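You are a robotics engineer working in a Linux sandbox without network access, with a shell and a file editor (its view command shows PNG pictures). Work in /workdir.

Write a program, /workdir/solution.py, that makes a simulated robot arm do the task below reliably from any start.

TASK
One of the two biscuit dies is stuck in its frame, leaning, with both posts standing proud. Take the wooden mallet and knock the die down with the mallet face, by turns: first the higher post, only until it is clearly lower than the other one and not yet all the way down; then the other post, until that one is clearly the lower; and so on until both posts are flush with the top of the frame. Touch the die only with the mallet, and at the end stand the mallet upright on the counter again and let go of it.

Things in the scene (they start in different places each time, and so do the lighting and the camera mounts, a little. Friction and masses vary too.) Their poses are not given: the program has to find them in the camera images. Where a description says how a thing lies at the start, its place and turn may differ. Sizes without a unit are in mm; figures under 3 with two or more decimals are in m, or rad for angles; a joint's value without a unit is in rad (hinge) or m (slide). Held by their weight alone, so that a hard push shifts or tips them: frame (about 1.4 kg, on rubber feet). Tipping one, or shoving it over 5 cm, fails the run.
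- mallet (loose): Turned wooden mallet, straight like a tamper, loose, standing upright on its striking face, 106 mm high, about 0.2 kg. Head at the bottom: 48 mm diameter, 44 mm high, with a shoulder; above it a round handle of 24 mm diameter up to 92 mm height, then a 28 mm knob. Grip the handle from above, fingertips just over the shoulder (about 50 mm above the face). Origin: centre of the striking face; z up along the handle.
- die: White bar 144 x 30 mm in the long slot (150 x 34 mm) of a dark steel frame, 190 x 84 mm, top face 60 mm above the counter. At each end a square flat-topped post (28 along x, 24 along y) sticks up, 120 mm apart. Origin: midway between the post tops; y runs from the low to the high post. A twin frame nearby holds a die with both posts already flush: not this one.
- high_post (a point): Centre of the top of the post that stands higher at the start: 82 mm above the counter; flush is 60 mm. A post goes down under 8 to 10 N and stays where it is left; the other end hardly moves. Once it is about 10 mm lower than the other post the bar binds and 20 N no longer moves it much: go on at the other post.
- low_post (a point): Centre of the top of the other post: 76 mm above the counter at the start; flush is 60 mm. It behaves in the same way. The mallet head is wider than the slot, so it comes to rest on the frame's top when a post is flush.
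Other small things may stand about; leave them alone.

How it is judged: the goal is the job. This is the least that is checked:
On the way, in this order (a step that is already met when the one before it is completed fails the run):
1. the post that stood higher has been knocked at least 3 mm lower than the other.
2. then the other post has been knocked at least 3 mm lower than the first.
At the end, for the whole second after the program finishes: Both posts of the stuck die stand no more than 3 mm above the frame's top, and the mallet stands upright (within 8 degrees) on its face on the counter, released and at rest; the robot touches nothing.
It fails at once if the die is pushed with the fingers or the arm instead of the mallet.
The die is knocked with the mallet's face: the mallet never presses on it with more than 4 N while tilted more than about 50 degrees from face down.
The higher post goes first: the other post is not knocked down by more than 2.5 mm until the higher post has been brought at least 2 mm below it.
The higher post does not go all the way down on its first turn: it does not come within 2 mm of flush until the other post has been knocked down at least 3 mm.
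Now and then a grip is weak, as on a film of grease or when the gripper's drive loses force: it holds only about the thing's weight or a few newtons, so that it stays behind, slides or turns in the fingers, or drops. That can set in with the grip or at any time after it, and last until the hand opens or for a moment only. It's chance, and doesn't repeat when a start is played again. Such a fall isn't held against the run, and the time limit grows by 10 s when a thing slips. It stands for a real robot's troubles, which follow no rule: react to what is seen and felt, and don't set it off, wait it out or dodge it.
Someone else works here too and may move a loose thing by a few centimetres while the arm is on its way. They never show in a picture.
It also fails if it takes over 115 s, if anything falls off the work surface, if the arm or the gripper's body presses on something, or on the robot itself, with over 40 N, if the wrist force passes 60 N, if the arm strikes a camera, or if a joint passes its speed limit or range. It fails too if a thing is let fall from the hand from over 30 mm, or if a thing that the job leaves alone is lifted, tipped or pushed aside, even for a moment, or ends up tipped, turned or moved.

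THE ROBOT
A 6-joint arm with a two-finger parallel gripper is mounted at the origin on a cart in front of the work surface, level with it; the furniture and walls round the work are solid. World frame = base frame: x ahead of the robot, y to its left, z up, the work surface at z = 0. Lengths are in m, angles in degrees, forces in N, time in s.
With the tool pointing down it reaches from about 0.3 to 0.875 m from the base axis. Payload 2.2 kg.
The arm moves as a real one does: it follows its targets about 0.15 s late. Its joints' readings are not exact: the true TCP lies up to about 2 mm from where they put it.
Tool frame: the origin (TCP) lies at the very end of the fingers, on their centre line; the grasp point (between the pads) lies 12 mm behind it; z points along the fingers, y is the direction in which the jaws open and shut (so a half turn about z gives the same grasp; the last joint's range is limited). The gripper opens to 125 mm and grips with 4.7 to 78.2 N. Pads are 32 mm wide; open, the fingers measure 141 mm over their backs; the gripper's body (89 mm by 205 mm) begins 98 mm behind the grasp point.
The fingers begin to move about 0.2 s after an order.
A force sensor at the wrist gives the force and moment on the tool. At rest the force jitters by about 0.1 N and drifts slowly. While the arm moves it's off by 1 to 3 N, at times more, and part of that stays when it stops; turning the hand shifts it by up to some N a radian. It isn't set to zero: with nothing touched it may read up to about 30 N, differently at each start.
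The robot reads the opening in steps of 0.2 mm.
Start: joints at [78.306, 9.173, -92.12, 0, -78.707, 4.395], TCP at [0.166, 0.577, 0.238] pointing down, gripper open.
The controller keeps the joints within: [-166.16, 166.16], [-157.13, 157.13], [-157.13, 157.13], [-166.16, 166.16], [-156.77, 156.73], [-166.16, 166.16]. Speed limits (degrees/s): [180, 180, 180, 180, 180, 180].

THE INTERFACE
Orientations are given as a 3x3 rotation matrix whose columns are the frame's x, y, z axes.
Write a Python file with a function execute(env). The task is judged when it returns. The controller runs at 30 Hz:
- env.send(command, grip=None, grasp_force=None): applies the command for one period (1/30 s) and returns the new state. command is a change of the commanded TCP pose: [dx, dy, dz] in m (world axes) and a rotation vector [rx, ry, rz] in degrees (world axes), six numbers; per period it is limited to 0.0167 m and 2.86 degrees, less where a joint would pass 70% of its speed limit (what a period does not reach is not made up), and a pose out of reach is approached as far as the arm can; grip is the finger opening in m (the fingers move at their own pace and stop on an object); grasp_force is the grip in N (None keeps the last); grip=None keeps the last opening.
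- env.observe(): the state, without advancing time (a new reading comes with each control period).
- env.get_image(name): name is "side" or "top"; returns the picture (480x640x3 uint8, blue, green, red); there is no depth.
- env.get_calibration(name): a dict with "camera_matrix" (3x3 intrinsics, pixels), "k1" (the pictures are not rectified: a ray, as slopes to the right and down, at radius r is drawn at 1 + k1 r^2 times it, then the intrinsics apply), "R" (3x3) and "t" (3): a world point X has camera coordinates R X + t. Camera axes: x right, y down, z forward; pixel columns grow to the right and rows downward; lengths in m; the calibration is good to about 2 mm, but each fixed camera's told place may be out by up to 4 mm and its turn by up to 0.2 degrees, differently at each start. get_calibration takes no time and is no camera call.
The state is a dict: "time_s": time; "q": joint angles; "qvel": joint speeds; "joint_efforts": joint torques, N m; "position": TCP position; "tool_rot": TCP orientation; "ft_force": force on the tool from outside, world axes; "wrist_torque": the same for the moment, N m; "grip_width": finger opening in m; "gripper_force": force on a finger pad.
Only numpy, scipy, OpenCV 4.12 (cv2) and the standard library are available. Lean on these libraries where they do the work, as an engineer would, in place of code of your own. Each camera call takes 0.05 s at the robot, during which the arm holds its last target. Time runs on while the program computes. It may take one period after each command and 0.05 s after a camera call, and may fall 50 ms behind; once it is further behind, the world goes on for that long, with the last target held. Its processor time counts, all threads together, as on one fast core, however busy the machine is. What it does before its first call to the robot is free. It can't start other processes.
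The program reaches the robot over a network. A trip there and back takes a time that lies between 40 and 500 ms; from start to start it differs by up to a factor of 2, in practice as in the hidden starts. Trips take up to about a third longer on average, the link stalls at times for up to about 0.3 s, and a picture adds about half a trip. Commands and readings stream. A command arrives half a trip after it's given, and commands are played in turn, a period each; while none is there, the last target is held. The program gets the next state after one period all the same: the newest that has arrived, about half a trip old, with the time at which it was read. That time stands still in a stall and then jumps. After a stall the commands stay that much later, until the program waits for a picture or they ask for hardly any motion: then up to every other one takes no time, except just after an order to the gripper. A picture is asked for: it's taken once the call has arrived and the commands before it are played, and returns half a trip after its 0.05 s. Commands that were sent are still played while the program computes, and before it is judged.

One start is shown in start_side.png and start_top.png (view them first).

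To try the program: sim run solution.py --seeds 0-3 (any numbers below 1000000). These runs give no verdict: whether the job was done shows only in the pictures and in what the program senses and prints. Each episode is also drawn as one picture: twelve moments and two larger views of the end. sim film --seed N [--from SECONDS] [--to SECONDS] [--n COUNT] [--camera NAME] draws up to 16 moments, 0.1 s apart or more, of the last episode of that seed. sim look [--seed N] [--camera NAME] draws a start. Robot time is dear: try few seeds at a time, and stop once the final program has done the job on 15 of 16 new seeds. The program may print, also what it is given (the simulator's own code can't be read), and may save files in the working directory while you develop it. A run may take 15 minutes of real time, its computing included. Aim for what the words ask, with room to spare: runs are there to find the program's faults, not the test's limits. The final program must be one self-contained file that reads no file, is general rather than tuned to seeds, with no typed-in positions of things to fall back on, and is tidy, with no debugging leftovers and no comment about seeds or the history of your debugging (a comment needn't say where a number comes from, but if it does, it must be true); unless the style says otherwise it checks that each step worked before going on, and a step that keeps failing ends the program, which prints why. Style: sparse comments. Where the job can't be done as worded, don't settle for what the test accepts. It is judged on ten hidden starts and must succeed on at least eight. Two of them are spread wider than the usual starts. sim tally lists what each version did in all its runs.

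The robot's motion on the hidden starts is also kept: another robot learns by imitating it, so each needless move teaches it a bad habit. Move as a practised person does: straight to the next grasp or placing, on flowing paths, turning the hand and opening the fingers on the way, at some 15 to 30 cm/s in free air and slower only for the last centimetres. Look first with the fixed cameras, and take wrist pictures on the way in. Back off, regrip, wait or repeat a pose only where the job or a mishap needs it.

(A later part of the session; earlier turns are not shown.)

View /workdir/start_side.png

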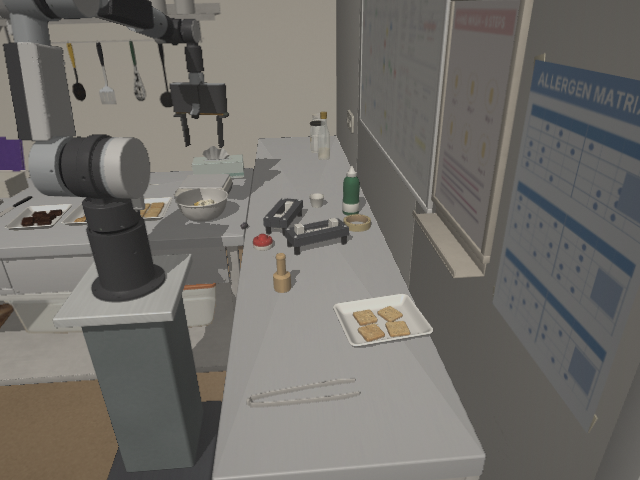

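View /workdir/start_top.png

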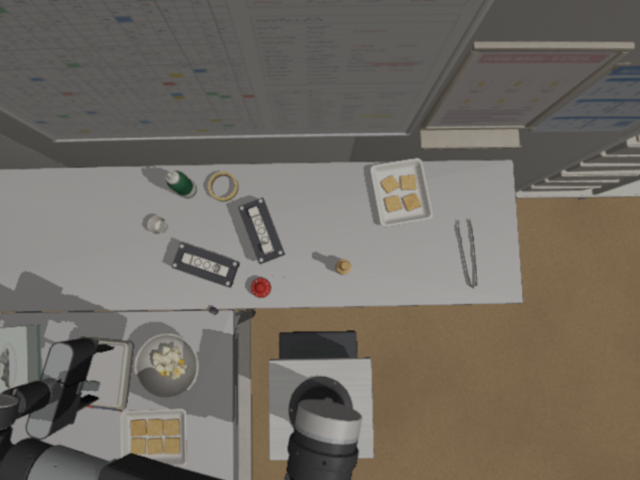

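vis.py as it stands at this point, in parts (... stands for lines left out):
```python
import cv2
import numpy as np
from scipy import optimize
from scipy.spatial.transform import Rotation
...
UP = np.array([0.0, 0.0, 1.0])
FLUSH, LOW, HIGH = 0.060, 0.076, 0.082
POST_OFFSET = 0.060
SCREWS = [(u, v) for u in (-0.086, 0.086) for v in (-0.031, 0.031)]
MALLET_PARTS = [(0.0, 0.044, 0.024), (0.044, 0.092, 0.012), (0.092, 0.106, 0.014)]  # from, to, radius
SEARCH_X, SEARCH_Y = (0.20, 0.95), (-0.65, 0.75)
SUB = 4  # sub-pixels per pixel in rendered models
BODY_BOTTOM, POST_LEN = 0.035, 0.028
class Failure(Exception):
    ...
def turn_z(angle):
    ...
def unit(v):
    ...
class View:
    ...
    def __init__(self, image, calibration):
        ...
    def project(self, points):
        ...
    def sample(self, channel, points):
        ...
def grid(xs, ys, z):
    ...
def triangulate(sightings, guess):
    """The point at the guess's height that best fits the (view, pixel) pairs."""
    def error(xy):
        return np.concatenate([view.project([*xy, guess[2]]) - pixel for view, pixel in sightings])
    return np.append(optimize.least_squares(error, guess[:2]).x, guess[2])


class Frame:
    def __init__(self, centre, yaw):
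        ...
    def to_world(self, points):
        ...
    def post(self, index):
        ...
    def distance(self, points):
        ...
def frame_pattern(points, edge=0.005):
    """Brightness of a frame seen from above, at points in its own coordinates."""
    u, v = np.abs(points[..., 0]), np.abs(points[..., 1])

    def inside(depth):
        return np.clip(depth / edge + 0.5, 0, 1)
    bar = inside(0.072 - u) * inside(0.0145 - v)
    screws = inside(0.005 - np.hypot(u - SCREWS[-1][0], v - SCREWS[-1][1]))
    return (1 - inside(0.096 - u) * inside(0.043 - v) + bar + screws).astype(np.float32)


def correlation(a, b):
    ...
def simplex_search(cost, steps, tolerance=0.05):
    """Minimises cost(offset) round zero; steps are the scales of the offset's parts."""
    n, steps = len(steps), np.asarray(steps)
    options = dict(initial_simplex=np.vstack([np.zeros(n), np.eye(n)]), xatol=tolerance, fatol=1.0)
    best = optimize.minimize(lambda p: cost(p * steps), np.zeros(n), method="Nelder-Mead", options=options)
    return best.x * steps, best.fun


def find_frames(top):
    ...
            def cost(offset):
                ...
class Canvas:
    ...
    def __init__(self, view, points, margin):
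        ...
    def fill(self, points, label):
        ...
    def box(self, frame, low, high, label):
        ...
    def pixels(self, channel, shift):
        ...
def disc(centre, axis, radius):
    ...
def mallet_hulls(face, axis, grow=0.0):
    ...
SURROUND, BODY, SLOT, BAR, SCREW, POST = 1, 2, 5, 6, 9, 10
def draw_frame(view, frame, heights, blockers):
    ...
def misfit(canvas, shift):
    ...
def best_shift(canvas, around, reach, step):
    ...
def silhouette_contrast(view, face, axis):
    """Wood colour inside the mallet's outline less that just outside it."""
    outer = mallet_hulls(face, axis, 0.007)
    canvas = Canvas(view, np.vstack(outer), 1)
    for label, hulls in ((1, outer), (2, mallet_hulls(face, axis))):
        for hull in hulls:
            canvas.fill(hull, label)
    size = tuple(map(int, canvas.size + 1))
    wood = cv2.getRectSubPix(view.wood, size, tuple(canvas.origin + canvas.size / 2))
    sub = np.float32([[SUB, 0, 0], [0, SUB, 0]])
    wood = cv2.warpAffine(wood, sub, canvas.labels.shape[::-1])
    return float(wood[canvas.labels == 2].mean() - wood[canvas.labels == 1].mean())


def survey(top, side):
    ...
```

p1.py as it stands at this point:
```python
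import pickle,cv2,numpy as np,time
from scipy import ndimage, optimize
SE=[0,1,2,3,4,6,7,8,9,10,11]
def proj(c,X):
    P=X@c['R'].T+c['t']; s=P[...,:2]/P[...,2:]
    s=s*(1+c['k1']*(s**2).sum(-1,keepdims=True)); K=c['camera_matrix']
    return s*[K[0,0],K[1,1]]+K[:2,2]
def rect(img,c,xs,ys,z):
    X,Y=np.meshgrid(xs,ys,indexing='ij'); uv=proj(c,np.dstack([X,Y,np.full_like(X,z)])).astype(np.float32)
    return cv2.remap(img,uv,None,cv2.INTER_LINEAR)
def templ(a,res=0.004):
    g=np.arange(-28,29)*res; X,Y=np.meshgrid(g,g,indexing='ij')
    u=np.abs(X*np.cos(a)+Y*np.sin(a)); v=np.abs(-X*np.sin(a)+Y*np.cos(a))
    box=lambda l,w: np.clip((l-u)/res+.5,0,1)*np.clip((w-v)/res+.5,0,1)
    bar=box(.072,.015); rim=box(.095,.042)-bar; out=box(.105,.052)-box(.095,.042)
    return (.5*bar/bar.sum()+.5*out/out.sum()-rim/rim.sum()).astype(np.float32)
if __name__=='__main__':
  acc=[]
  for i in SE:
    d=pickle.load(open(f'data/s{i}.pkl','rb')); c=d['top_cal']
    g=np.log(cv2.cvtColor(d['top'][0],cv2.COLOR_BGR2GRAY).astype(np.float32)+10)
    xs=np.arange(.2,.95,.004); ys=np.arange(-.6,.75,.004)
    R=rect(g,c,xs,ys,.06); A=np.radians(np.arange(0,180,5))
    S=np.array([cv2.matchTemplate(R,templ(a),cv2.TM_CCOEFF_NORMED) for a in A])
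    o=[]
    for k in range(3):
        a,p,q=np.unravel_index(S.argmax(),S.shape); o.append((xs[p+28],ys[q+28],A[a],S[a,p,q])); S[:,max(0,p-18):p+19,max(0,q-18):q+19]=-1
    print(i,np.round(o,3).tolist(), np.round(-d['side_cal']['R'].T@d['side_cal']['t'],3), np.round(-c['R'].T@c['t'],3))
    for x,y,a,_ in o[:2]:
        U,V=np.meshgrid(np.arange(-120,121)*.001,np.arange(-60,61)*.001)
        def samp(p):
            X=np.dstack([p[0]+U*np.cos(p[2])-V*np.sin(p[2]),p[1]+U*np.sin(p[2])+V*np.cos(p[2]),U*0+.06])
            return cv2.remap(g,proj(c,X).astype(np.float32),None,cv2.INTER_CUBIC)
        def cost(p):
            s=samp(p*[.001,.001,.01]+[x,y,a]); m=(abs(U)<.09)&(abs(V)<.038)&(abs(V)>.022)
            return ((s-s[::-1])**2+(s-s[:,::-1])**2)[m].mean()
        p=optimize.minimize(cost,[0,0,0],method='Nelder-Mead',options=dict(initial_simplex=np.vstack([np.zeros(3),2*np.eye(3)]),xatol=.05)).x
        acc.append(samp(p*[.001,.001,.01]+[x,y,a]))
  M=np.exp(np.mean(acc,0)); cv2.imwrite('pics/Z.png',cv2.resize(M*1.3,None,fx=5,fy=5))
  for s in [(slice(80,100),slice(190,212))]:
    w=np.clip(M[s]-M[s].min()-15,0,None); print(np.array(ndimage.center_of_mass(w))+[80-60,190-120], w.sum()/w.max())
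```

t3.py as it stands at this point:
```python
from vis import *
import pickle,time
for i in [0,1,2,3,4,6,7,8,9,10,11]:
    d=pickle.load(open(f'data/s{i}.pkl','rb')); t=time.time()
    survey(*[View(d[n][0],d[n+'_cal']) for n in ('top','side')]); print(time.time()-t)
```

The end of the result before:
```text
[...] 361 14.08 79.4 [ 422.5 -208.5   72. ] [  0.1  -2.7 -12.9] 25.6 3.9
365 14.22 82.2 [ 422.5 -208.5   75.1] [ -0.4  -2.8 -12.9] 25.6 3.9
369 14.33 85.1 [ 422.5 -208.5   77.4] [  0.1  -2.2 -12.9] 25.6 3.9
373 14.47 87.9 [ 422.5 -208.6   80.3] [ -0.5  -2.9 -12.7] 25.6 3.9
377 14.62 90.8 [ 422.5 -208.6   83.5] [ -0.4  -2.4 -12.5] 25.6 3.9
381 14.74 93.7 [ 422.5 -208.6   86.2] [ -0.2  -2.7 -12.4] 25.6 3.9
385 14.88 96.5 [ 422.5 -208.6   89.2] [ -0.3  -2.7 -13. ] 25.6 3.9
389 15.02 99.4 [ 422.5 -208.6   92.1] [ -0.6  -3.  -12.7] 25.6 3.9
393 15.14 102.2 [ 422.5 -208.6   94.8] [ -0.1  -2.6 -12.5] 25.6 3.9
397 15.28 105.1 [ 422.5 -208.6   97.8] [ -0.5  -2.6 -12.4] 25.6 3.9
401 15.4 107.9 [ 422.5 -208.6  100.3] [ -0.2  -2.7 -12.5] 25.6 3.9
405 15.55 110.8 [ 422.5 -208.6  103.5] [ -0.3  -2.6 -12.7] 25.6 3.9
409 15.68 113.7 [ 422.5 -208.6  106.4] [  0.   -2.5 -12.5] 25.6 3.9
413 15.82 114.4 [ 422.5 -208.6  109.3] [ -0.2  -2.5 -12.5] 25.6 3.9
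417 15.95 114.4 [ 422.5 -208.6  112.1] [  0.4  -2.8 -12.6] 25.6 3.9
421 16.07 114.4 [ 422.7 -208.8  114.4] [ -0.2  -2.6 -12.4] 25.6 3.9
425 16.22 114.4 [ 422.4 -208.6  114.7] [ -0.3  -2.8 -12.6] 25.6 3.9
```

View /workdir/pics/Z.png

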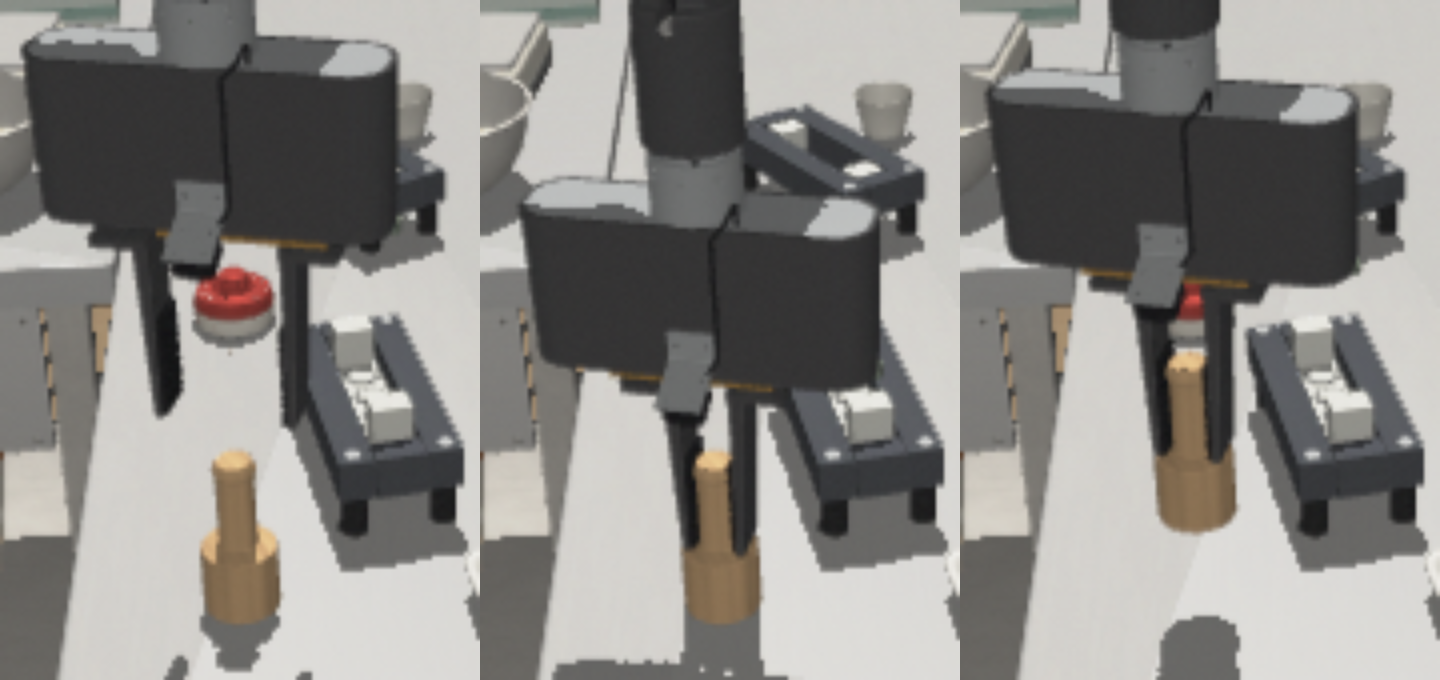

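```bash
cd /workdir; cat > solution.py <<'E'
"""Knock the stuck biscuit die down with the mallet, one post after the other."""
from collections import deque

import cv2
import numpy as np
from scipy import optimize
from scipy.spatial.transform import Rotation

cv2.setNumThreads(1)

UP = np.array([0.0, 0.0, 1.0])
PERIOD = 1 / 30
START_TCP, START_YAW = np.array([0.166, 0.577, 0.238]), np.radians(78.306 - 4.395)

FLUSH, LOW, HIGH = 0.060, 0.076, 0.082
POSTS, POST_LENGTH, FRAME_UNDERSIDE = (-0.060, 0.060), 0.028, 0.035
SCREW_U, SCREW_V = 0.086, 0.031
MALLET_PARTS = [(0.0, 0.042, 0.024), (0.042, 0.092, 0.012), (0.092, 0.103, 0.013)]  # from, to, radius

SEARCH_X, SEARCH_Y = (0.20, 0.95), (-0.65, 0.75)
SUB = 4  # sub-pixels per pixel in rendered models
SURROUND, BODY, SLOT, BAR, SCREW, POST = 1, 2, 5, 6, 9, 10

TRAVEL, APPROACH, STROKE, ACCELERATION, TURN_RATE = 0.28, 0.12, 0.03, 0.7, np.radians(60)
GRIP_HEIGHT, HOVER_HEIGHT, OPENING, GRIP_FORCE = 0.0495, 0.128, 0.064, 20.0
STEP_BELOW, CLEARANCE = 0.008, 0.020
TOUCH_FORCE, POST_FORCE, STOP_FORCE = 3.5, 5.0, 14.0


class Failure(Exception):
    """The job cannot go on."""


class Mishap(Exception):
    """The mallet is no longer properly in the hand."""


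def turn_z(angle):
    c, s = np.cos(angle), np.sin(angle)
    return np.array([[c, -s, 0], [s, c, 0], [0, 0, 1]])


def pointing_down(yaw):
    return turn_z(yaw) @ np.diag([1.0, -1.0, -1.0])


def unit(v):
    return v / np.linalg.norm(v)


def at_height(point, z):
    return np.array([point[0], point[1], z])


def grid(xs, ys, z):
    x, y = np.meshgrid(xs, ys, indexing="ij")
    return np.dstack([x, y, np.full_like(x, z)])


def corners(low, high):
    return np.array([[x, y, z] for x in (low[0], high[0]) for y in (low[1], high[1]) for z in (low[2], high[2])])


def disc(centre, axis, radius):
    a = unit(np.cross(axis, [0.6, 0.8, 0.3]))
    angles = np.linspace(0, 2 * np.pi, 16, endpoint=False)[:, None]
    return centre + radius * (np.cos(angles) * a + np.sin(angles) * np.cross(axis, a))


def simplex_search(cost, steps, tolerance=0.05):
    """Minimises cost(offset) round zero; steps are the scales of the offset's parts."""
    n, steps = len(steps), np.asarray(steps)
    options = dict(initial_simplex=np.vstack([np.zeros(n), np.eye(n)]), xatol=tolerance, fatol=1.0)
    best = optimize.minimize(lambda p: cost(p * steps), np.zeros(n), method="Nelder-Mead", options=options)
    return best.x * steps, best.fun


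# Seeing

class View:
    """A picture with its calibration. Blockers are convex shapes that hide what is behind them."""

    def __init__(self, image, calibration, bias=(0.0, 0.0), blockers=()):
        self.K, self.k1 = np.asarray(calibration["camera_matrix"]), calibration["k1"]
        self.R, self.t = np.asarray(calibration["R"]), np.asarray(calibration["t"])
        self.eye = -self.R.T @ self.t
        self.bias, self.blockers = np.asarray(bias), list(blockers)
        colour = image.astype(np.float32) + 4
        self.light = cv2.log(cv2.max(cv2.max(colour[..., 0], colour[..., 1]), colour[..., 2]) + 6)
        counter = self.sample(colour, grid(np.linspace(0.4, 0.7, 20), np.linspace(-0.4, 0.5, 40), 0.0))
        blue, green, red = cv2.split(colour / np.median(counter, axis=(0, 1)))
        warmth, hue = (red - blue) / red, (green - blue) / np.maximum(red - blue, 0.01)
        self.wood = np.clip((warmth - 0.12) / 0.14, 0, 1) * np.clip((0.45 - abs(hue - 0.5)) / 0.15, 0, 1)

    def project(self, points):
        p = np.asarray(points) @ self.R.T + self.t
        s = p[..., :2] / p[..., 2:]
        s = s * (1 + self.k1 * (s * s).sum(-1, keepdims=True))
        return s * self.K.diagonal()[:2] + self.K[:2, 2] + self.bias

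    def sample(self, channel, points):
        pixels = self.project(points).astype(np.float32)
        return cv2.remap(channel, pixels, None, cv2.INTER_LINEAR, borderMode=cv2.BORDER_REPLICATE)


def triangulate(sightings, guess):
    """The point at the guess's height that best fits the (view, pixel) pairs."""
    def error(xy):
        return np.concatenate([view.project([*xy, guess[2]]) - pixel for view, pixel in sightings])
    return np.append(optimize.least_squares(error, guess[:2]).x, guess[2])


class Canvas:
    """A label picture of the part of a view round some points, finer than its pixels."""

    def __init__(self, view, points):
        pixels = view.project(points)
        self.view = view
        self.origin = np.floor(pixels.min(0)).astype(int) - 1
        self.size = np.ceil(pixels.max(0)).astype(int) + 2 - self.origin
        self.labels = np.zeros(self.size[::-1] * SUB, np.uint8)

    def fill(self, points, label):
        pixels = (self.view.project(points) - self.origin) * SUB
        cv2.fillConvexPoly(self.labels, cv2.convexHull(np.int32(np.round(pixels * 16))), label, cv2.LINE_8, 4)

    def box(self, frame, low, high, label):
        """Paints the faces towards the camera with label, label + 1 and (on top) label + 2."""
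        points, eye = corners(low, high), frame.to_local(self.view.eye)
        for axis in range(3):
            if not low[axis] <= eye[axis] <= high[axis]:
                side = low[axis] if eye[axis] < low[axis] else high[axis]
                self.fill(frame.to_world(points[points[:, axis] == side]), label + axis)

    def hide_blocked(self):
        for shape in self.view.blockers:
            self.fill(shape, 0)

    def window(self, channel, shift=(0, 0), margin=0):
        size = self.size + 2 * margin
        return cv2.getRectSubPix(channel, tuple(map(int, size)), tuple(self.origin + shift + (self.size - 1) / 2))

    def fit(self, shift=(0, 0)):
        """Misfit and brightness per label with the model moved by shift, in sub-pixels."""
        whole = -(-np.asarray(shift) // SUB)
        u, v = whole * SUB - shift
        labels = self.labels[v::SUB, u::SUB]
        labels, values = labels[labels > 0], self.window(self.view.light, whole)[labels > 0]
        weights = np.ones_like(values)
        for _ in range(3):
            means = np.bincount(labels, weights * values, POST + 3) / (np.bincount(labels, weights, POST + 3) + 1e-6)
            weights = 1 / (1 + ((values - means[labels]) / 0.15) ** 2)
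        return 1 - weights.sum() / max(len(weights), 1), means

    def best_shift(self, around, reach, step=1):
        offsets = range(-reach, reach + 1, step)
        shifts = [np.add(around, (u, v)) for u in offsets for v in offsets]
        misfits = [self.fit(shift)[0] for shift in shifts]
        return shifts[int(np.argmin(misfits))], min(misfits)

    def match(self, brightness, reach):
        """Best correlation of the shaded model within reach pixels, and its shift in sub-pixels."""
        labels = self.labels[::SUB, ::SUB]
        scores = cv2.matchTemplate(self.window(self.view.light, margin=reach), np.float32(brightness[labels]),
                                   cv2.TM_CCOEFF_NORMED, mask=np.uint8(labels > 0))
        _, score, _, place = cv2.minMaxLoc(np.nan_to_num(scores, nan=0, posinf=0, neginf=0))
        return score, (np.array(place) - reach) * SUB


class Frame:
    """A steel frame with its die; local x runs along the slot."""

    def __init__(self, centre, yaw, heights=(FLUSH, FLUSH), brightness=None):
        self.centre, self.yaw = at_height(centre, 0.0), yaw
        self.heights, self.brightness = list(heights), brightness

    def to_world(self, points):
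        return np.asarray(points) @ turn_z(self.yaw).T + self.centre

    def to_local(self, points):
        return (np.asarray(points) - self.centre) @ turn_z(self.yaw)

    def post(self, index):
        return self.to_world([POSTS[index], 0, 0])

    def distance(self, points):
        return np.linalg.norm(np.maximum(abs(self.to_local(points))[..., :2] - [0.095, 0.042], 0), axis=-1)

    def draw(self, view, heights=None):
        heights = heights or self.heights
        outline = [self.to_world(corners((-0.103, -0.05, 0.045), (0.103, 0.05, 0.066)))]
        outline += [self.to_world(corners((u - 0.016, -0.018, FLUSH), (u + 0.016, 0.018, 0.088))) for u in POSTS]
        canvas = Canvas(view, np.vstack(outline))
        for shape in outline:
            canvas.fill(shape, SURROUND)
        canvas.box(self, (-0.095, -0.042, FRAME_UNDERSIDE), (0.095, 0.042, FLUSH), BODY)
        screw = disc(UP * (FLUSH + 0.001), UP, 0.0045)
        for place in corners((-SCREW_U, -SCREW_V, 0), (SCREW_U, SCREW_V, 0))[::2]:
            canvas.fill(self.to_world(screw + place), SCREW)
        canvas.fill(self.to_world(corners((-0.075, -0.017, FLUSH), (0.075, 0.017, FLUSH))), SLOT)
        empty = canvas.labels.copy()
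        bar = [[1.2 * u, v, height - POST_LENGTH] for u, height in zip(POSTS, heights) for v in (-0.015, 0.015)]
        canvas.fill(self.to_world(bar), BAR)
        far_first = sorted(zip(POSTS, heights), key=lambda post: post[0] * self.to_local(view.eye)[0])
        for u, height in far_first:
            canvas.box(self, (u - 0.012, -0.014, height - POST_LENGTH), (u + 0.012, 0.014, height), POST)
        canvas.labels = np.where(empty == SLOT, canvas.labels, empty)
        for u, height in far_first:
            if height > FLUSH:
                canvas.box(self, (u - 0.012, -0.014, FLUSH), (u + 0.012, 0.014, height), POST)
        canvas.hide_blocked()
        return canvas

    def tracked(self, side):
        """The frame as it lies in a later side picture, or None if too little of it shows."""
        def moved(frame, shift):
            top = frame.centre + UP * FLUSH
            centre = triangulate([(side, side.project(top) + shift / SUB)], top)
            return Frame(centre, frame.yaw, self.heights, self.brightness)

        def turned(frame, degrees):
            return [Frame(frame.centre, frame.yaw + np.radians(d), self.heights, self.brightness) for d in degrees]

        matches = [(*frame.draw(side).match(self.brightness, 20), frame) for frame in turned(self, range(-20, 21, 5))]
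        score, shift, frame = max(matches, key=lambda match: match[0])
        frame = moved(frame, shift)
        fits = [(*option.draw(side).best_shift((0, 0), 4, 2), option) for option in turned(frame, (-3, 0, 3))]
        shift, _, frame = min(fits, key=lambda fit: fit[1])
        canvas = frame.draw(side)
        frame = moved(frame, canvas.best_shift(shift, 1)[0])
        posts_shown = (canvas.labels == POST + 2).any()
        print("  track", round(score, 2), [np.round((frame.post(i) - self.post(i)) * 1e3, 1) for i in (0, 1)], posts_shown)  # DEV
        return frame if score > 0.6 and posts_shown else None

    def seen_heights(self, side):
        shift, _ = self.draw(side).best_shift((0, 0), 4)
        heights, options = list(self.heights), np.arange(FLUSH - 0.002, HIGH + 0.003, 0.001)
        for i in (0, 1):
            misfits = [self.draw(side, heights[:i] + [h] + heights[i + 1:]).fit(shift)[0] for h in options]
            heights[i] = options[np.argmin(misfits)]
        return heights


def frame_pattern(points):
    """Brightness of a frame seen from above, at points in its own coordinates."""
    u, v = abs(points[..., 0]), abs(points[..., 1])

    def inside(depth):
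        return np.clip(depth / 0.005 + 0.5, 0, 1)
    bar = inside(0.072 - u) * inside(0.0145 - v)
    screws = inside(0.005 - np.hypot(u - SCREW_U, v - SCREW_V))
    return np.float32(1 - inside(0.096 - u) * inside(0.043 - v) + bar + screws)


def find_frames(top):
    cell, half = 0.005, 21
    xs, ys = np.arange(*SEARCH_X, cell), np.arange(*SEARCH_Y, cell)
    plan = top.sample(top.light, grid(xs, ys, FLUSH))
    patch = grid(*[np.arange(-half, half + 1) * cell] * 2, 0.0)
    yaws = np.radians(np.arange(0, 180, 6))
    scores = []
    for yaw in yaws:
        local = patch @ turn_z(yaw)
        near = (abs(local[..., 0]) < 0.103) & (abs(local[..., 1]) < 0.052)
        pattern = frame_pattern(local)
        scores.append(cv2.matchTemplate(plan, (pattern - pattern[near].mean()) * near, cv2.TM_CCORR))
    scores = np.array(scores)

    face = grid(np.linspace(-0.094, 0.094, 95), np.linspace(-0.040, 0.040, 41), FLUSH)
    rim = (abs(face[..., 0]) > 0.079) | (abs(face[..., 1]) > 0.021)
    pattern = frame_pattern(face)
    frames = []
    for _ in range(10):
        k, i, j = np.unravel_index(scores.argmax(), scores.shape)
        scores[:, max(i - 10, 0):i + 11, max(j - 10, 0):j + 11] = -np.inf
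        pose = np.array([xs[i + half], ys[j + half], yaws[k]])
        for used in (np.ones_like(rim), rim):
            def cost(offset):
                x, y, yaw = pose + offset
                seen = top.sample(top.light, Frame((x, y), yaw).to_world(face))
                return -cv2.matchTemplate(seen[used], pattern[used], cv2.TM_CCOEFF_NORMED).item()
            offset, value = simplex_search(cost, [0.002, 0.002, 0.02])
            pose = pose + offset
        frame = Frame(pose[:2], pose[2])
        if -value > 0.45 and all(other.distance(frame.centre) > 0.02 for other in frames):
            frames.append(frame)
        if len(frames) == 2:
            break
    return frames


def survey_frames(top, side):
    """Both frames, the stuck die's first. Also corrects the views so that they agree."""
    frames = find_frames(top)
    if len(frames) < 2:
        raise Failure("the two frames are not both to be seen")
    gains, residuals = [], []
    for frame in frames:
        steel = frame.draw(side)
        steel.labels[(steel.labels >= POST) | np.isin(steel.labels, (SLOT, BAR))] = 0
        rough, _ = steel.best_shift((0, 0), 24, SUB)
        fits = []
        for heights in ([FLUSH, FLUSH], [HIGH, LOW], [LOW, HIGH]):
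            canvas = frame.draw(side, heights)
            shift, misfit = canvas.best_shift(canvas.best_shift(rough, 4, 2)[0], 1)
            fits.append((misfit, heights, shift, canvas.fit(shift)[1]))
        leaning = min(fits[1:], key=lambda fit: fit[0])
        gains.append(fits[0][0] - leaning[0])
        print("  fits", [round(float(f[0]), 3) for f in fits])  # DEV
        _, _, shift, frame.brightness = min(fits, key=lambda fit: fit[0])
        frame.heights = leaning[1]
        middle = frame.centre + UP * FLUSH
        sightings = [(top, top.project(middle)), (side, side.project(middle) + shift / SUB)]
        middle = triangulate(sightings, middle)
        frame.centre = at_height(middle, 0.0)
        residuals.append([pixel - view.project(middle) for view, pixel in sightings])
    if max(gains) <= 0:
        raise Failure("neither die stands proud")
    stuck = int(np.argmax(gains))
    top.bias, side.bias = top.bias + residuals[stuck][0], side.bias + residuals[stuck][1]
    frames[1 - stuck].heights = [FLUSH, FLUSH]
    return frames[stuck], frames[1 - stuck]


def mallet_shapes(face, axis=UP, grow=0.0):
    return [np.vstack([disc(face + axis * h, axis, radius + grow) for h in (start - grow, end + grow)])
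            for start, end, radius in MALLET_PARTS]


def mallet_contrast(view, face, axis=UP):
    """Wood colour inside the mallet's outline less that just outside it."""
    outer = mallet_shapes(face, axis, 0.007)
    canvas = Canvas(view, np.vstack(outer))
    for label, shapes in ((1, outer), (2, mallet_shapes(face, axis))):
        for shape in shapes:
            canvas.fill(shape, label)
    canvas.hide_blocked()
    wood = cv2.warpAffine(canvas.window(view.wood), np.float32([[SUB, 0, 0], [0, SUB, 0]]), canvas.labels.shape[::-1])
    inside, outside = wood[canvas.labels == 2], wood[canvas.labels == 1]
    return float(inside.sum() / (len(inside) + 50) - outside.sum() / (len(outside) + 50))


def find_standing_mallet(views, xs, ys):
    """The contrast and the place of the best match; the last of the views is the side view."""
    scores = 0
    for z, beside in ((0.01, 0.034), (0.03, 0.034), (0.07, 0.022), (0.09, 0.022)):
        left, middle, right = [views[-1].sample(views[-1].wood, grid(xs + d, ys, z)) for d in (-beside, 0, beside)]
        scores = scores + middle - (left + right) / 2
    scores = cv2.blur(scores, (3, 5))
    for top in views[:-1]:
        plan = top.sample(top.wood, grid(xs, ys, 0.04))
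        scores = np.maximum(scores, 0) * (cv2.blur(plan, (7, 7)) - cv2.blur(plan, (17, 17)))
    i, j = np.unravel_index(scores.argmax(), scores.shape)
    guess = np.array([xs[i], ys[j], 0.0])
    offset, cost = simplex_search(lambda d: -np.mean([mallet_contrast(view, guess + [*d, 0]) for view in views]),
                                  [0.004, 0.008], 0.08)
    return -cost, guess + [*offset, 0]


# Moving

def rounded_path(points, speeds, radius):
    """Dense points along a polyline with rounded corners, and the speed limit at each."""
    path, limits = [points[0]], [speeds[0]]
    for i in range(1, len(points)):
        corner, back, on = points[i], points[i - 1] - points[i], np.zeros(3)
        cut = 0.0
        if i + 1 < len(points):
            on = points[i + 1] - corner
            room = np.linalg.norm(on) * (1.0 if i + 2 == len(points) else 0.5)
            cut = min(radius, np.linalg.norm(path[-1] - corner), room)
        entry = corner + unit(back) * cut
        count = int(np.linalg.norm(entry - path[-1]) / 0.001) + 2
        path += list(np.linspace(path[-1], entry, count)[1:])
        limits += [speeds[i - 1]] * (count - 1)
        if cut > 0:
            t = np.linspace(0, 1, int(cut / 0.0006) + 3)[1:, None]
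            path += list((1 - t) ** 2 * entry + 2 * t * (1 - t) * corner + t ** 2 * (corner + unit(on) * cut))
            limits += [max(speeds[i - 1], speeds[i])] * len(t)
    path, limits = np.array(path), np.array(limits)
    distinct = np.append(True, np.linalg.norm(np.diff(path, axis=0), axis=1) > 1e-6)
    return path[distinct], limits[distinct]


def timed_path(points, speeds, radius, end_speed, least_time):
    """One point per control period along the rounded path."""
    path, v = rounded_path(points, speeds, radius)
    steps = np.linalg.norm(np.diff(path, axis=0), axis=1)
    bend = np.linalg.norm(np.diff(np.diff(path, axis=0) / steps[:, None], axis=0), axis=1) / steps[1:]
    v[1:-1] = np.minimum(v[1:-1], np.sqrt(ACCELERATION / (bend + 1e-6)))
    v[0], v[-1] = 0.01, max(end_speed, 0.005)
    for i in range(len(steps)):
        v[i + 1] = min(v[i + 1], np.sqrt(v[i] ** 2 + 2 * ACCELERATION * steps[i]))
    for i in reversed(range(len(steps))):
        v[i] = min(v[i], np.sqrt(v[i + 1] ** 2 + 2 * ACCELERATION * steps[i]))
    times = np.append(0, np.cumsum(2 * steps / (v[:-1] + v[1:])))
    ticks = np.linspace(0, times[-1], int(np.ceil(max(times[-1], least_time) / PERIOD)) + 1)[1:]
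    return np.column_stack([np.interp(ticks, times, path[:, k]) for k in range(3)])


class Arm:
    """Keeps track of the commanded pose and watches the grip."""

    def __init__(self, env):
        self.env, self.state = env, env.observe()
        self.target, self.rot = self.position.copy(), pointing_down(START_YAW)
        if np.linalg.norm(self.position - START_TCP) < 0.015:
            self.target = START_TCP.copy()  # the arm hangs a little below its target until it first moves
        else:
            self.rot = np.array(self.state["tool_rot"])
        self.recent = deque([self.state], maxlen=15)
        self.fresh, self.holding = True, False

    @property
    def position(self):
        return np.asarray(self.state["position"])

    @property
    def width(self):
        return self.state["grip_width"]

    def usual_force(self):
        return np.median([state["ft_force"] for state in self.recent], axis=0)

    def give(self):
        """Sag of the tool under its target per newton of vertical force."""
        return (self.target[:2] @ self.target[:2]) / 1460

    def step(self, target=None, rot=None, grip=None):
        target, rot = self.target if target is None else target, self.rot if rot is None else rot
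        turn = Rotation.from_matrix(rot @ self.rot.T).as_rotvec(degrees=True)
        state = self.env.send([*(target - self.target), *turn], grip, None if grip is None else GRIP_FORCE)
        self.fresh = state["time_s"] > self.state["time_s"]
        self.target, self.rot, self.state = np.array(target), rot, state
        if self.fresh:
            self.recent.append(state)
        if self.holding and not 0.018 < self.width < 0.031:
            self.holding = False
            raise Mishap(f"the mallet slipped (fingers at {self.width * 1000:.0f} mm)")

    def wait(self, condition, timeout, grip=None):
        deadline = self.state["time_s"] + timeout
        while self.state["time_s"] < deadline:
            self.step(grip=grip)
            grip = None
            if condition():
                return True
        return False

    def move(self, points, speeds=TRAVEL, rot=None, grip=None, radius=0.03, end_speed=0.0):
        """Flows through the points, turning the hand and setting the fingers on the way."""
        speeds = np.broadcast_to(speeds, len(points))
        legs = [(self.target, 0.0)]
        for point, speed in zip(points, speeds):
            if np.linalg.norm(point - legs[-1][0]) > 0.0005:
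                legs.append((point, speed))
        if len(legs) < 2:
            return
        start = self.rot
        turn = Rotation.from_matrix((start if rot is None else rot) @ start.T).as_rotvec()
        points, speeds = zip(*legs)
        path = timed_path(points, speeds[1:], radius, end_speed, 1.5 * np.linalg.norm(turn) / TURN_RATE)
        for k, point in enumerate(path, 1):
            t = k / len(path)
            self.step(point, Rotation.from_rotvec(turn * t * t * (3 - 2 * t)).as_matrix() @ start, grip)
            grip = None

    def shapes(self):
        """Convex shapes that cover the hand where it is."""
        half = self.width / 2
        boxes = [((-0.021, y - 0.016, -0.11), (0.021, y + 0.016, 0.003)) for y in (-half - 0.007, half + 0.007)]
        boxes += [((-0.05, -0.108, -0.22), (0.05, 0.108, -0.1)), ((-0.105, -0.025, -0.2), (-0.04, 0.025, -0.07)),
                  ((-0.055, -0.055, -0.45), (0.055, 0.055, -0.2))]
        return [corners(*box) @ self.rot.T + self.target for box in boxes]


# The job

class Job:
    def __init__(self, env):
        self.env, self.arm = env, Arm(env)
        self.bias = {"top": np.zeros(2), "side": np.zeros(2)}
        self.reach = GRIP_HEIGHT  # from the fingertips down to the mallet's face
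        top, side = self.look("top"), self.look("side")
        self.frame, self.twin = survey_frames(top, side)
        self.bias = {"top": top.bias, "side": side.bias}
        contrast, self.stand = find_standing_mallet([top, side], np.arange(*SEARCH_X, 0.005), np.arange(*SEARCH_Y, 0.005))
        print("  survey", self.frame.centre, self.frame.yaw, self.frame.heights, self.stand, contrast)  # DEV
        if contrast < 0.55:
            raise Failure("the mallet is not to be seen")

    def look(self, camera):
        image = self.env.get_image(camera)
        self.arm.state = self.env.observe()
        return View(image, self.env.get_calibration(camera), self.bias[camera], self.arm.shapes())

    def follow_frame(self, side):
        frame = self.frame.tracked(side)
        if frame and max(np.linalg.norm(frame.post(i) - self.frame.post(i)) for i in (0, 1)) > 0.005:
            print("The frame has been moved.")
            self.frame = frame

    def free_turn(self, spot):
        """The least turned hand whose open fingers clear the frames at this spot."""
        fingers = grid(np.linspace(-0.016, 0.016, 3), np.array([-1, 1]) * (OPENING / 2 + 0.009), 0.0)

        def clearance(yaw):
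            points = fingers @ turn_z(yaw).T + spot
            return min(0.012, *(frame.distance(points).min() for frame in (self.frame, self.twin)))
        return pointing_down(max(np.radians([0, 20, -20, 40, -40, 60, -60, 90]), key=clearance))

    def reach_mallet(self):
        arm = self.arm
        middle = (arm.target + self.stand)[:2] / 2
        bow = middle * max(1.0, 0.44 / np.linalg.norm(middle))
        arm.move([at_height(bow, arm.target[2] - 0.02), self.stand + UP * HOVER_HEIGHT],
                 rot=self.free_turn(self.stand), grip=OPENING, radius=0.4)

    def pick_up(self):
        arm = self.arm
        side = self.look("side")
        near = np.arange(-0.08, 0.081, 0.005)
        contrast, seen = find_standing_mallet([side], self.stand[0] + near, self.stand[1] + near)
        print("  hover", round(contrast, 2), np.round((seen - self.stand) * 1e3, 1))  # DEV
        if contrast < 0.45:
            raise Mishap("the mallet is no longer standing where it was")
        way = []
        if np.linalg.norm(seen - self.stand) > 0.006:
            print("The mallet has been moved.")
            self.stand = seen
            way = [self.stand + UP * (HOVER_HEIGHT - 0.005)]
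        arm.move(way + [self.stand + UP * GRIP_HEIGHT], APPROACH, self.free_turn(self.stand), radius=0.015)
        arm.step(grip=0.0)
        side.blockers += mallet_shapes(self.stand, grow=0.003)
        self.follow_frame(side)
        arm.wait(lambda: arm.width < 0.029 and abs(arm.width - arm.recent[-2]["grip_width"]) < 0.0005, 2.5)
        if not 0.018 < arm.width < 0.029:
            raise Mishap("the fingers missed the handle")
        self.reach, self.stand_turn = arm.position[2], arm.rot
        arm.holding = True

    def over(self, place, height):
        """The TCP position that puts the mallet's face at this height over a place."""
        return at_height(place, height + self.reach)

    def press(self, top, goal, trial=False):
        """Strokes down on a surface at height top to the height goal, or until it stops the mallet.

        Returns how far the surface went and whether it stopped the mallet. A trial stroke goes on
        only if the surface is felt where it should be, and returns None if it is not.
        """
        arm, give = self.arm, self.arm.give()
        zero = arm.usual_force()[2]
        touch, travel, last, samples = None, 0.0, None, deque(maxlen=5)
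        deadline = arm.state["time_s"] + 6.0
        while arm.state["time_s"] < deadline:
            face, force = arm.position[2] - self.reach, arm.state["ft_force"][2] - zero
            if arm.fresh:
                samples.append(face)
                if touch is None and force > TOUCH_FORCE and face < top + 0.025 and last and last[1] > 2.0:
                    touch = last[0]
                    print(f"  touch {touch*1e3:.1f} expected {top*1e3:.1f}")  # DEV
                if touch is not None and min(force, last[1]) > POST_FORCE:
                    travel += last[0] - face
                last = face, force
            still = len(samples) == samples.maxlen and np.ptp(samples) < 0.0004
            if touch is not None and (force > 2 * STOP_FORCE or force > STOP_FORCE and still):
                return travel, True
            if trial and (touch or face) < top - 0.004:
                return None
            if goal > FLUSH and touch is not None and travel > top - goal - 0.002:
                return travel, False

            floor = goal - give * (8.0 if goal > FLUSH else STOP_FORCE + 3)
            if touch is not None:
                floor += np.clip(face + travel - top, -0.006, 0.03)
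            elif trial:
                floor = max(floor, top - 0.007)
            gap = arm.target[2] - self.reach - floor
            if gap > 0:
                down = min(STROKE * PERIOD, gap)
            elif force < STOP_FORCE and still and arm.fresh and gap > -0.008:
                down = 20 * give * PERIOD
            else:
                down = 0.0
            arm.step(arm.target - UP * down)
        raise Mishap("the stroke met nothing firm")

    def hop_to(self, index):
        arm, post = self.arm, self.frame.post(index)
        over = max(self.frame.heights) + CLEARANCE
        arm.move([self.over(arm.target, over), self.over(post, over), self.over(post, self.frame.heights[index] + 0.005)],
                 [APPROACH, TRAVEL, 2 * STROKE], radius=0.015, end_speed=STROKE)

    def carry_to_die(self):
        arm, index = self.arm, int(np.argmax(self.frame.heights))
        over = max(self.frame.heights) + CLEARANCE
        arm.move([self.over(arm.target, HIGH + 0.035), self.over(self.frame.post(index), over)],
                 rot=pointing_down(0.0), radius=0.045)
        side = self.look("side")
        side.blockers += mallet_shapes(arm.target - UP * self.reach, grow=0.004)
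        self.follow_frame(side)

    def knock_by_turns(self):
        frame, arm = self.frame, self.arm
        index, stops = int(np.argmax(frame.heights)), []
        for _ in range(9):
            top, other = frame.heights[index], frame.heights[1 - index]
            goal = other - STEP_BELOW if other - STEP_BELOW > FLUSH + 0.002 else FLUSH
            self.hop_to(index)
            result = self.press(top, goal, trial=top == HIGH)
            if result is None:
                print("This is not the higher post.")
                frame.heights.reverse()
            else:
                travel, stopped = result
                frame.heights[index] = goal if not stopped else max(FLUSH, other - 0.010)
                stops.append(arm.position[2] if stopped else np.nan)
                print(f"Post {index} knocked down {travel * 1000:.0f} mm" + (", to a firm stop." if stopped else "."), f"face {(arm.position[2]-self.reach)*1e3:.1f}")
                if len(stops) > 1 and abs(stops[-1] - stops[-2]) < 0.0015:
                    self.reach = arm.position[2] - FLUSH
                    return
            index = 1 - index
        raise Failure("the die does not go flush")

    def put_down(self):
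        arm = self.arm
        over = max(self.frame.heights) + CLEARANCE + 0.015
        arm.move([self.over(arm.target, over), self.over(self.stand, over + 0.01), self.over(self.stand, 0.012)],
                 [TRAVEL, TRAVEL, APPROACH], self.stand_turn, radius=0.03, end_speed=STROKE)
        zero = arm.usual_force()[2]
        arm.move([self.over(self.stand, -0.0005)], STROKE)
        deadline = arm.state["time_s"] + 5.0
        while not (arm.state["ft_force"][2] - zero > 2.5 and arm.position[2] < self.reach + 0.03):
            if arm.state["time_s"] > deadline:
                raise Failure("the mallet does not meet the counter")
            arrived = arm.fresh and arm.position[2] < arm.target[2] + 0.002
            arm.step(arm.target - UP * arrived * 20 * arm.give() * PERIOD)
        print(f"  down at {(arm.position[2]-self.reach)*1e3:.1f}")  # DEV
        arm.holding = False
        if not arm.wait(lambda: arm.width > 0.04, 2.5, grip=OPENING):
            raise Failure("the fingers do not open")
        arm.move([self.stand + UP * (HOVER_HEIGHT + 0.02)], 0.2)

    def run(self):
        self.reach_mallet()
        self.pick_up()
        self.carry_to_die()
        self.knock_by_turns()
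        self.put_down()
        side = self.look("side")
        print("  end", mallet_contrast(side, self.stand), self.frame.seen_heights(side))  # DEV


def execute(env):
    try:
        Job(env).run()
    except (Failure, Mishap) as reason:
        print(f"Stopped: {reason}.")
E
cat > dev_tail.py <<'E'

import pickle as _pk
_execute = execute
class _Rec:
    def __init__(s, env): s.env=env; s.L=[]; s.I=[]; s.p=START_TCP.copy(); s.g=None
    def send(s, c, grip=None, f=None):
        if grip is not None: s.g=grip
        grip=_meddle(s,grip)
        st=s.env.send(c,grip,f); s.p=s.p+c[:3]; s.L.append(dict(st,cmd=s.p.copy(),g=s.g)); return st
    def observe(s): return s.env.observe()
    def get_calibration(s,n): return s.env.get_calibration(n)
    def get_image(s,n):
        im=s.env.get_image(n); s.I.append((n,im,s.env.get_calibration(n),len(s.L),s.env.observe())); return im
def _meddle(s,grip): return grip
def execute(env):
    r=_Rec(env)
    try: _execute(r)
    finally:
        tag='%.7f'%env.get_calibration('top')['t'][0]; print('TAG',tag)
        _pk.dump((r.L,r.I),open('/workdir/logs/%s.pkl'%tag,'wb'))
E
mkdir -p logs; cat > run.sh <<'E'
#!/bin/bash
cd /workdir; cat solution.py dev_tail.py $2 > dev.py; sim run dev.py --seeds $1 > last.log; grep -v TAG last.log | sed 's/peaks (forces smoothed over 0.04 s; joint_speed as a share of its limit)//'
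python3 - <<'P'
import re,os
for b in re.split(r'(?m)^(?=seed \d+: )',open('last.log').read())[1:]:
    m=re.search(r'TAG (\S+)',b)
    if m: os.rename('logs/%s.pkl'%m[1],'logs/s%s.pkl'%re.match(r'seed (\d+)',b)[1])
P
E
chmod +x run.sh
cat > t5.py <<'E'
from solution import *
import pickle,time
for i in [0,1,2,3,4,6,7,8,9,10,11]:
    d=pickle.load(open(f'data/s{i}.pkl','rb')); t=time.time()
    top,side=[View(d[n][0],d[n+'_cal']) for n in ('top','side')]
    f,tw=survey_frames(top,side)
    c,m=find_standing_mallet([top, side], np.arange(*SEARCH_X, 0.005), np.arange(*SEARCH_Y, 0.005)); t1=time.time()
    near = np.arange(-0.08, 0.081, 0.005); c2,m2=find_standing_mallet([side],m[0]+near,m[1]+near); t2=time.time()
    Frame(f.centre+[.02,-.025,0],f.yaw+.15,f.heights,f.brightness).tracked(side); t3=time.time()
    g=Frame(f.centre+[.02,-.025,0],f.yaw+.15,f.heights,f.brightness); print('   want',[np.round((f.post(i)-g.post(i))*1e3,1) for i in (0,1)])
    print(i,f.centre.round(3),f.heights,m.round(4),round(c,2),round(c2,2),((m2-m)*1e3).round(1),np.round([t1-t,t2-t1,t3-t2],2))
E
python3 t5.py
```

```text
  fits [0.227, 0.173, 0.215]
  fits [0.11, 0.165, 0.161]
  track 0.86 [array([-30.1,  22.2,   0. ]), array([-10.2,  28.5,   0. ])] True
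   want [array([-28.5,  22.2,   0. ]), array([-11.5,  27.8,   0. ])]
0 [0.641 0.086 0.   ] [0.082, 0.076] [ 0.5055 -0.2552  0.    ] 0.88 0.92 [-0.2  2.   0. ] [1.97 0.02 0.05]
  fits [0.153, 0.117, 0.139]
  fits [0.197, 0.286, 0.303]
  track 0.95 [array([-28.9,  24.2,   0. ]), array([-14.3,  25.2,   0. ])] True
   want [array([-29. ,  24.5,   0. ]), array([-11. ,  25.5,   0. ])]
1 [0.416 0.258 0.   ] [0.082, 0.076] [ 0.5438 -0.0923  0.    ] 0.89 0.92 [-0.5 -0.5  0. ] [1.73 0.03 0.05]
  fits [0.223, 0.182, 0.22]
  fits [0.154, 0.218, 0.238]
  track 0.85 [array([-29.6,  23.7,   0. ]), array([-9.2, 28.4,  0. ])] True
   want [array([-28.7,  22.9,   0. ]), array([-11.3,  27.1,   0. ])]
2 [ 0.495 -0.042  0.   ] [0.082, 0.076] [ 0.4227 -0.2086  0.    ] 0.89 0.91 [-0.3  0.8  0. ] [1.8  0.02 0.05]
  fits [0.175, 0.227, 0.22]
  fits [0.241, 0.23, 0.181]
  track 0.86 [array([-31. ,  21.9,   0. ]), array([-10.8,  27.3,   0. ])] True
   want [array([-28.6,  22.5,   0. ]), array([-11.4,  27.5,   0. ])]
3 [0.577 0.285 0.   ] [0.076, 0.082] [ 0.4899 -0.2466  0.    ] 0.84 0.91 [-0.3  5.1  0. ] [1.56 0.03 0.04]
  fits [0.298, 0.38, 0.375]
  fits [0.263, 0.226, 0.205]
  track 0.91 [array([-22.1,  32.1,   0. ]), array([-18.8,  17.8,   0. ])] True
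   want [array([-21.9,  33.8,   0. ]), array([-18.1,  16.2,   0. ])]
4 [0.551 0.23  0.   ] [0.076, 0.082] [ 0.4227 -0.147   0.    ] 0.87 0.89 [0.  1.2 0. ] [1.63 0.02 0.04]
  fits [0.141, 0.206, 0.208]
  fits [0.214, 0.187, 0.145]
  track 0.92 [array([-28.9,  30.7,   0. ]), array([-10.6,  20.6,   0. ])] True
   want [array([-27.9,  29.3,   0. ]), array([-12.1,  20.7,   0. ])]
6 [0.523 0.053 0.   ] [0.076, 0.082] [ 0.4287 -0.2043  0.    ] 0.86 0.92 [-0.6  3.2  0. ] [1.65 0.03 0.04]
  fits [0.146, 0.2, 0.211]
  fits [0.207, 0.191, 0.173]
  track 0.91 [array([-21.6,  35.9,   0. ]), array([-18.5,  15.2,   0. ])] True
   want [array([-21.4,  33.9,   0. ]), array([-18.6,  16.1,   0. ])]
7 [0.46  0.455 0.   ] [0.076, 0.082] [ 0.4084 -0.2841  0.    ] 0.86 0.91 [-0.8  2.8  0. ] [1.73 0.03 0.04]
  fits [0.223, 0.158, 0.136]
  fits [0.095, 0.157, 0.168]
  track 0.86 [array([-21.9,  13.7,   0. ]), array([-18.4,  34.3,   0. ])] True
   want [array([-21.4,  16.1,   0. ]), array([-18.6,  33.9,   0. ])]
8 [0.559 0.025 0.   ] [0.076, 0.082] [ 0.5136 -0.114   0.    ] 0.83 0.81 [-0.5  2.3  0. ] [1.54 0.03 0.05]
  fits [0.234, 0.285, 0.273]
  fits [0.27, 0.234, 0.225]
  track 0.86 [array([-19.7,  16.4,   0. ]), array([-18.5,  33.1,   0. ])] True
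   want [array([-20.7,  16. ,   0. ]), array([-19.3,  34. ,   0. ])]
9 [0.583 0.26  0.   ] [0.076, 0.082] [ 0.5916 -0.0629  0.    ] 0.85 0.86 [0.4 2.3 0. ] [1.63 0.02 0.04]
  fits [0.108, 0.174, 0.18]
  fits [0.207, 0.125, 0.156]
  track 0.9 [array([-28. ,  18.4,   0. ]), array([-12.8,  32.7,   0. ])] True
   want [array([-26.5,  18.8,   0. ]), array([-13.5,  31.2,   0. ])]
10 [0.612 0.009 0.   ] [0.082, 0.076] [ 0.4384 -0.0398  0.    ] 0.77 0.7 [0. 2. 0.] [1.71 0.03 0.05]
  fits [0.236, 0.195, 0.223]
  fits [0.083, 0.146, 0.151]
  track 0.87 [array([-26.8,  22.8,   0. ]), array([-12.3,  25. ,   0. ])] True
   want [array([-28.9,  23.8,   0. ]), array([-11.1,  26.2,   0. ])]
11 [0.593 0.056 0.   ] [0.082, 0.076] [ 0.5018 -0.0799  0.    ] 0.88 0.9 [-0.2  1.3  0. ] [1.77 0.02 0.05]
```

```bash
cd /workdir; sed -i 's/return -cv2.matchTemplate(seen\[used\], pattern\[used\], cv2.TM_CCOEFF_NORMED).item()/return -np.corrcoef(seen[used], pattern[used])[0, 1]/' solution.py
cat > t6.py <<'E'
import solution as S
from solution import *
import pickle,time,io,contextlib
D=[]
for i in [0,1,2,3,4,6,7,8,9,10,11]:
    d=pickle.load(open(f'data/s{i}.pkl','rb')); t=time.time()
    top,side=[View(d[n][0],d[n+'_cal']) for n in ('top','side')]
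    with contextlib.redirect_stdout(io.StringIO()): f,tw=survey_frames(top,side)
    c,m=find_standing_mallet([top, side], np.arange(*SEARCH_X, 0.005), np.arange(*SEARCH_Y, 0.005)); D.append((top,side,m))
    u=side.project(m+UP*.02).astype(int); r=d['side'][0][u[1]-3:u[1]+3,u[0]-5:u[0]+5].reshape(-1,3).mean(0)+4
    w=np.median(side.sample(d['side'][0],grid(np.linspace(0.4, 0.7, 20), np.linspace(-0.4, 0.5, 40), 0.0)),axis=(0,1))+4; b,g,r=r/w
    print(i,round(time.time()-t,2),'warm',round((r-b)/r,2),'hue',round((g-b)/(r-b),2))
for h in (.040,.042,.044,.046):
  for k in (.100,.103,.106):
    S.MALLET_PARTS=[(0,h,.024),(h,.092,.012),(.092,k,.013)]; o=[]
    for top,side,m in D:
        a,ca=simplex_search(lambda d:-mallet_contrast(side,m+[*d,0]),[.003,.006]); b,cb=simplex_search(lambda d:-mallet_contrast(top,m+[*d,0]),[.003,.003])
        o.append([ca,cb,*(a-b)*1e3])
    print(h,k,np.mean(o,0).round(3),np.std(o,0).round(2))
E
python3 t6.py
```

```text
0 0.26 warm 0.34 hue 0.48
1 0.24 warm 0.37 hue 0.55
2 0.24 warm 0.36 hue 0.54
3 0.24 warm 0.34 hue 0.53
4 0.25 warm 0.34 hue 0.55
6 0.23 warm 0.37 hue 0.52
7 0.24 warm 0.38 hue 0.52
8 0.22 warm 0.27 hue 0.5
9 0.23 warm 0.29 hue 0.46
10 0.24 warm 0.24 hue 0.5
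11 0.23 warm 0.31 hue 0.49
0.04 0.1 [-0.874 -0.866 -1.052  4.939] [0.06 0.01 0.71 2.13]
0.04 0.103 [-0.876 -0.864 -0.984  3.784] [0.06 0.01 0.71 2.33]
0.04 0.106 [-0.862 -0.862 -0.912  3.16 ] [0.06 0.01 0.7  2.46]
0.042 0.1 [-0.872 -0.863 -0.938  4.019] [0.06 0.01 0.77 2.29]
0.042 0.103 [-0.878 -0.862 -0.906  2.706] [0.06 0.01 0.72 2.21]
0.042 0.106 [-0.866 -0.86  -0.836  2.235] [0.06 0.01 0.68 2.28]
0.044 0.1 [-0.865 -0.861 -0.749  3.884] [0.06 0.01 0.74 2.3 ]
0.044 0.103 [-0.873 -0.859 -0.827  2.253] [0.06 0.01 0.73 2.24]
0.044 0.106 [-0.863 -0.857 -0.845  1.281] [0.06 0.01 0.79 2.32]
0.046 0.1 [-0.857 -0.857 -0.776  3.579] [0.06 0.01 0.63 2.38]
0.046 0.103 [-0.865 -0.856 -0.789  2.085] [0.06 0.01 0.77 2.25]
0.046 0.106 [-0.856 -0.855 -0.708  0.506] [0.06 0.01 0.71 2.19]
```

```bash
cd /workdir; sed -i 's/^MALLET_PARTS = .*/MALLET_PARTS = [(0.0, 0.044, 0.024), (0.044, 0.092, 0.012), (0.092, 0.106, 0.013)]  # from, to, radius/; s/(warmth - 0.12) \/ 0.14/(warmth - 0.11) \/ 0.11/; s/np.linalg.norm(seen - self.stand) > 0.006/np.linalg.norm(seen - self.stand) > 0.008/' solution.py; ./run.sh 1-4
```

```text
seed 1: ran (21.62 s, 0.27 s of it while the program computed)
  : {'wrist_N': 16.06, 'joint_speed': 0.2}
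  printed:
      fits [0.154, 0.117, 0.138]
      fits [0.198, 0.287, 0.304]
      survey [0.4159722  0.25844574 0.        ] 1.551164059203846 [0.082, 0.076] [ 0.54378784 -0.09227832  0.        ] 0.8858777582645416
      hover 0.92 [-0.6 -1.7  0. ]
      track 0.97 [array([0., 0., 0.]), array([0., 0., 0.])] True
      track 0.84 [array([ 0., -2.,  0.]), array([ 0., -2.,  0.])] True
      touch 82.0 expected 82.0
    Post 0 knocked down 12 mm. face 69.7
      touch 76.3 expected 76.0
    Post 1 knocked down 16 mm, to a firm stop. face 60.1
      touch 68.2 expected 68.0
    Post 0 knocked down 8 mm, to a firm stop. face 59.8
      down at 0.2
      end 0.8879736065864563 [np.float64(0.059), np.float64(0.061)]
seed 2: ran (18.14 s, 0.28 s of it while the program computed)
  : {'wrist_N': 11.34, 'joint_speed': 0.23}; upsets: ['frame was moved 19 mm at 3.6 s']
  printed:
      fits [0.224, 0.182, 0.219]
      fits [0.151, 0.215, 0.235]
      survey [ 0.49506308 -0.04175913  0.        ] 1.737274811107174 [0.082, 0.076] [ 0.42244604 -0.20853931  0.        ] 0.8952696025371552
      hover 0.92 [0. 0. 0.]
      track 0.89 [array([16.9, -8.3,  0. ]), array([16.9, -8.3,  0. ])] True
    The frame has been moved.
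      track 0.81 [array([-0.6,  1.4,  0. ]), array([-0.6,  1.4,  0. ])] True
      touch 84.3 expected 82.0
    Post 0 knocked down 12 mm. face 66.7
      touch 73.8 expected 76.0
    Stopped: the stroke met nothing firm.
seed 3: ran (25.04 s, 0.25 s of it while the program computed)
  : {'wrist_N': 17.62, 'joint_speed': 0.22}; upsets: ['frame was moved 25 mm at 8.8 s']
  printed:
      fits [0.175, 0.227, 0.22]
      fits [0.243, 0.229, 0.18]
      survey [0.57736169 0.28457671 0.        ] 1.7732730082481964 [0.076, 0.082] [ 0.48979675 -0.24733252  0.        ] 0.8542403876781464
      hover 0.79 [-0.   6.3  0. ]
      track 0.94 [array([-3.3,  2.1,  0. ]), array([-3.3,  2.1,  0. ])] False
      track 0.73 [array([-14.2,  16.8,   0. ]), array([-14.2,  16.8,   0. ])] True
    The frame has been moved.
      touch 82.3 expected 82.0
    Post 1 knocked down 12 mm. face 70.1
      touch 76.7 expected 76.0
    Post 0 knocked down 16 mm, to a firm stop. face 60.2
      touch 67.8 expected 68.0
    Post 1 knocked down 7 mm, to a firm stop. face 59.9
      down at 0.1
      end 0.6795255541801453 [np.float64(0.057999999999999996), np.float64(0.057999999999999996)]
seed 4: ran (20.81 s, 0.41 s of it while the program computed)
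  : {'wrist_N': 18.5, 'joint_speed': 0.23}
  printed:
      fits [0.099, 0.152, 0.154]
      fits [0.22, 0.145, 0.182]
      survey [0.60432785 0.05837335 0.        ] 2.0736192284020007 [0.082, 0.076] [ 0.40434766 -0.10473437  0.        ] 0.8837279081344604
      hover 0.9 [-0.5  0.8  0. ]
      track 0.91 [array([0., 0., 0.]), array([0., 0., 0.])] True
      track 0.84 [array([0., 0., 0.]), array([0., 0., 0.])] True
      touch 82.8 expected 82.0
    Post 0 knocked down 12 mm. face 70.7
      touch 77.6 expected 76.0
    Post 1 knocked down 17 mm, to a firm stop. face 60.6
      touch 68.7 expected 68.0
    Post 0 knocked down 8 mm, to a firm stop. face 60.7
      down at -0.7
      end 0.8831630349159241 [np.float64(0.061), np.float64(0.061)]
seed 1 drawn, picture: /workdir/pics/film_22_1.png
seed 2 drawn, picture: /workdir/pics/film_22_2.png
seed 3 drawn, picture: /workdir/pics/film_22_3.png
seed 4 drawn, picture: /workdir/pics/film_22_4.png
4 run
```

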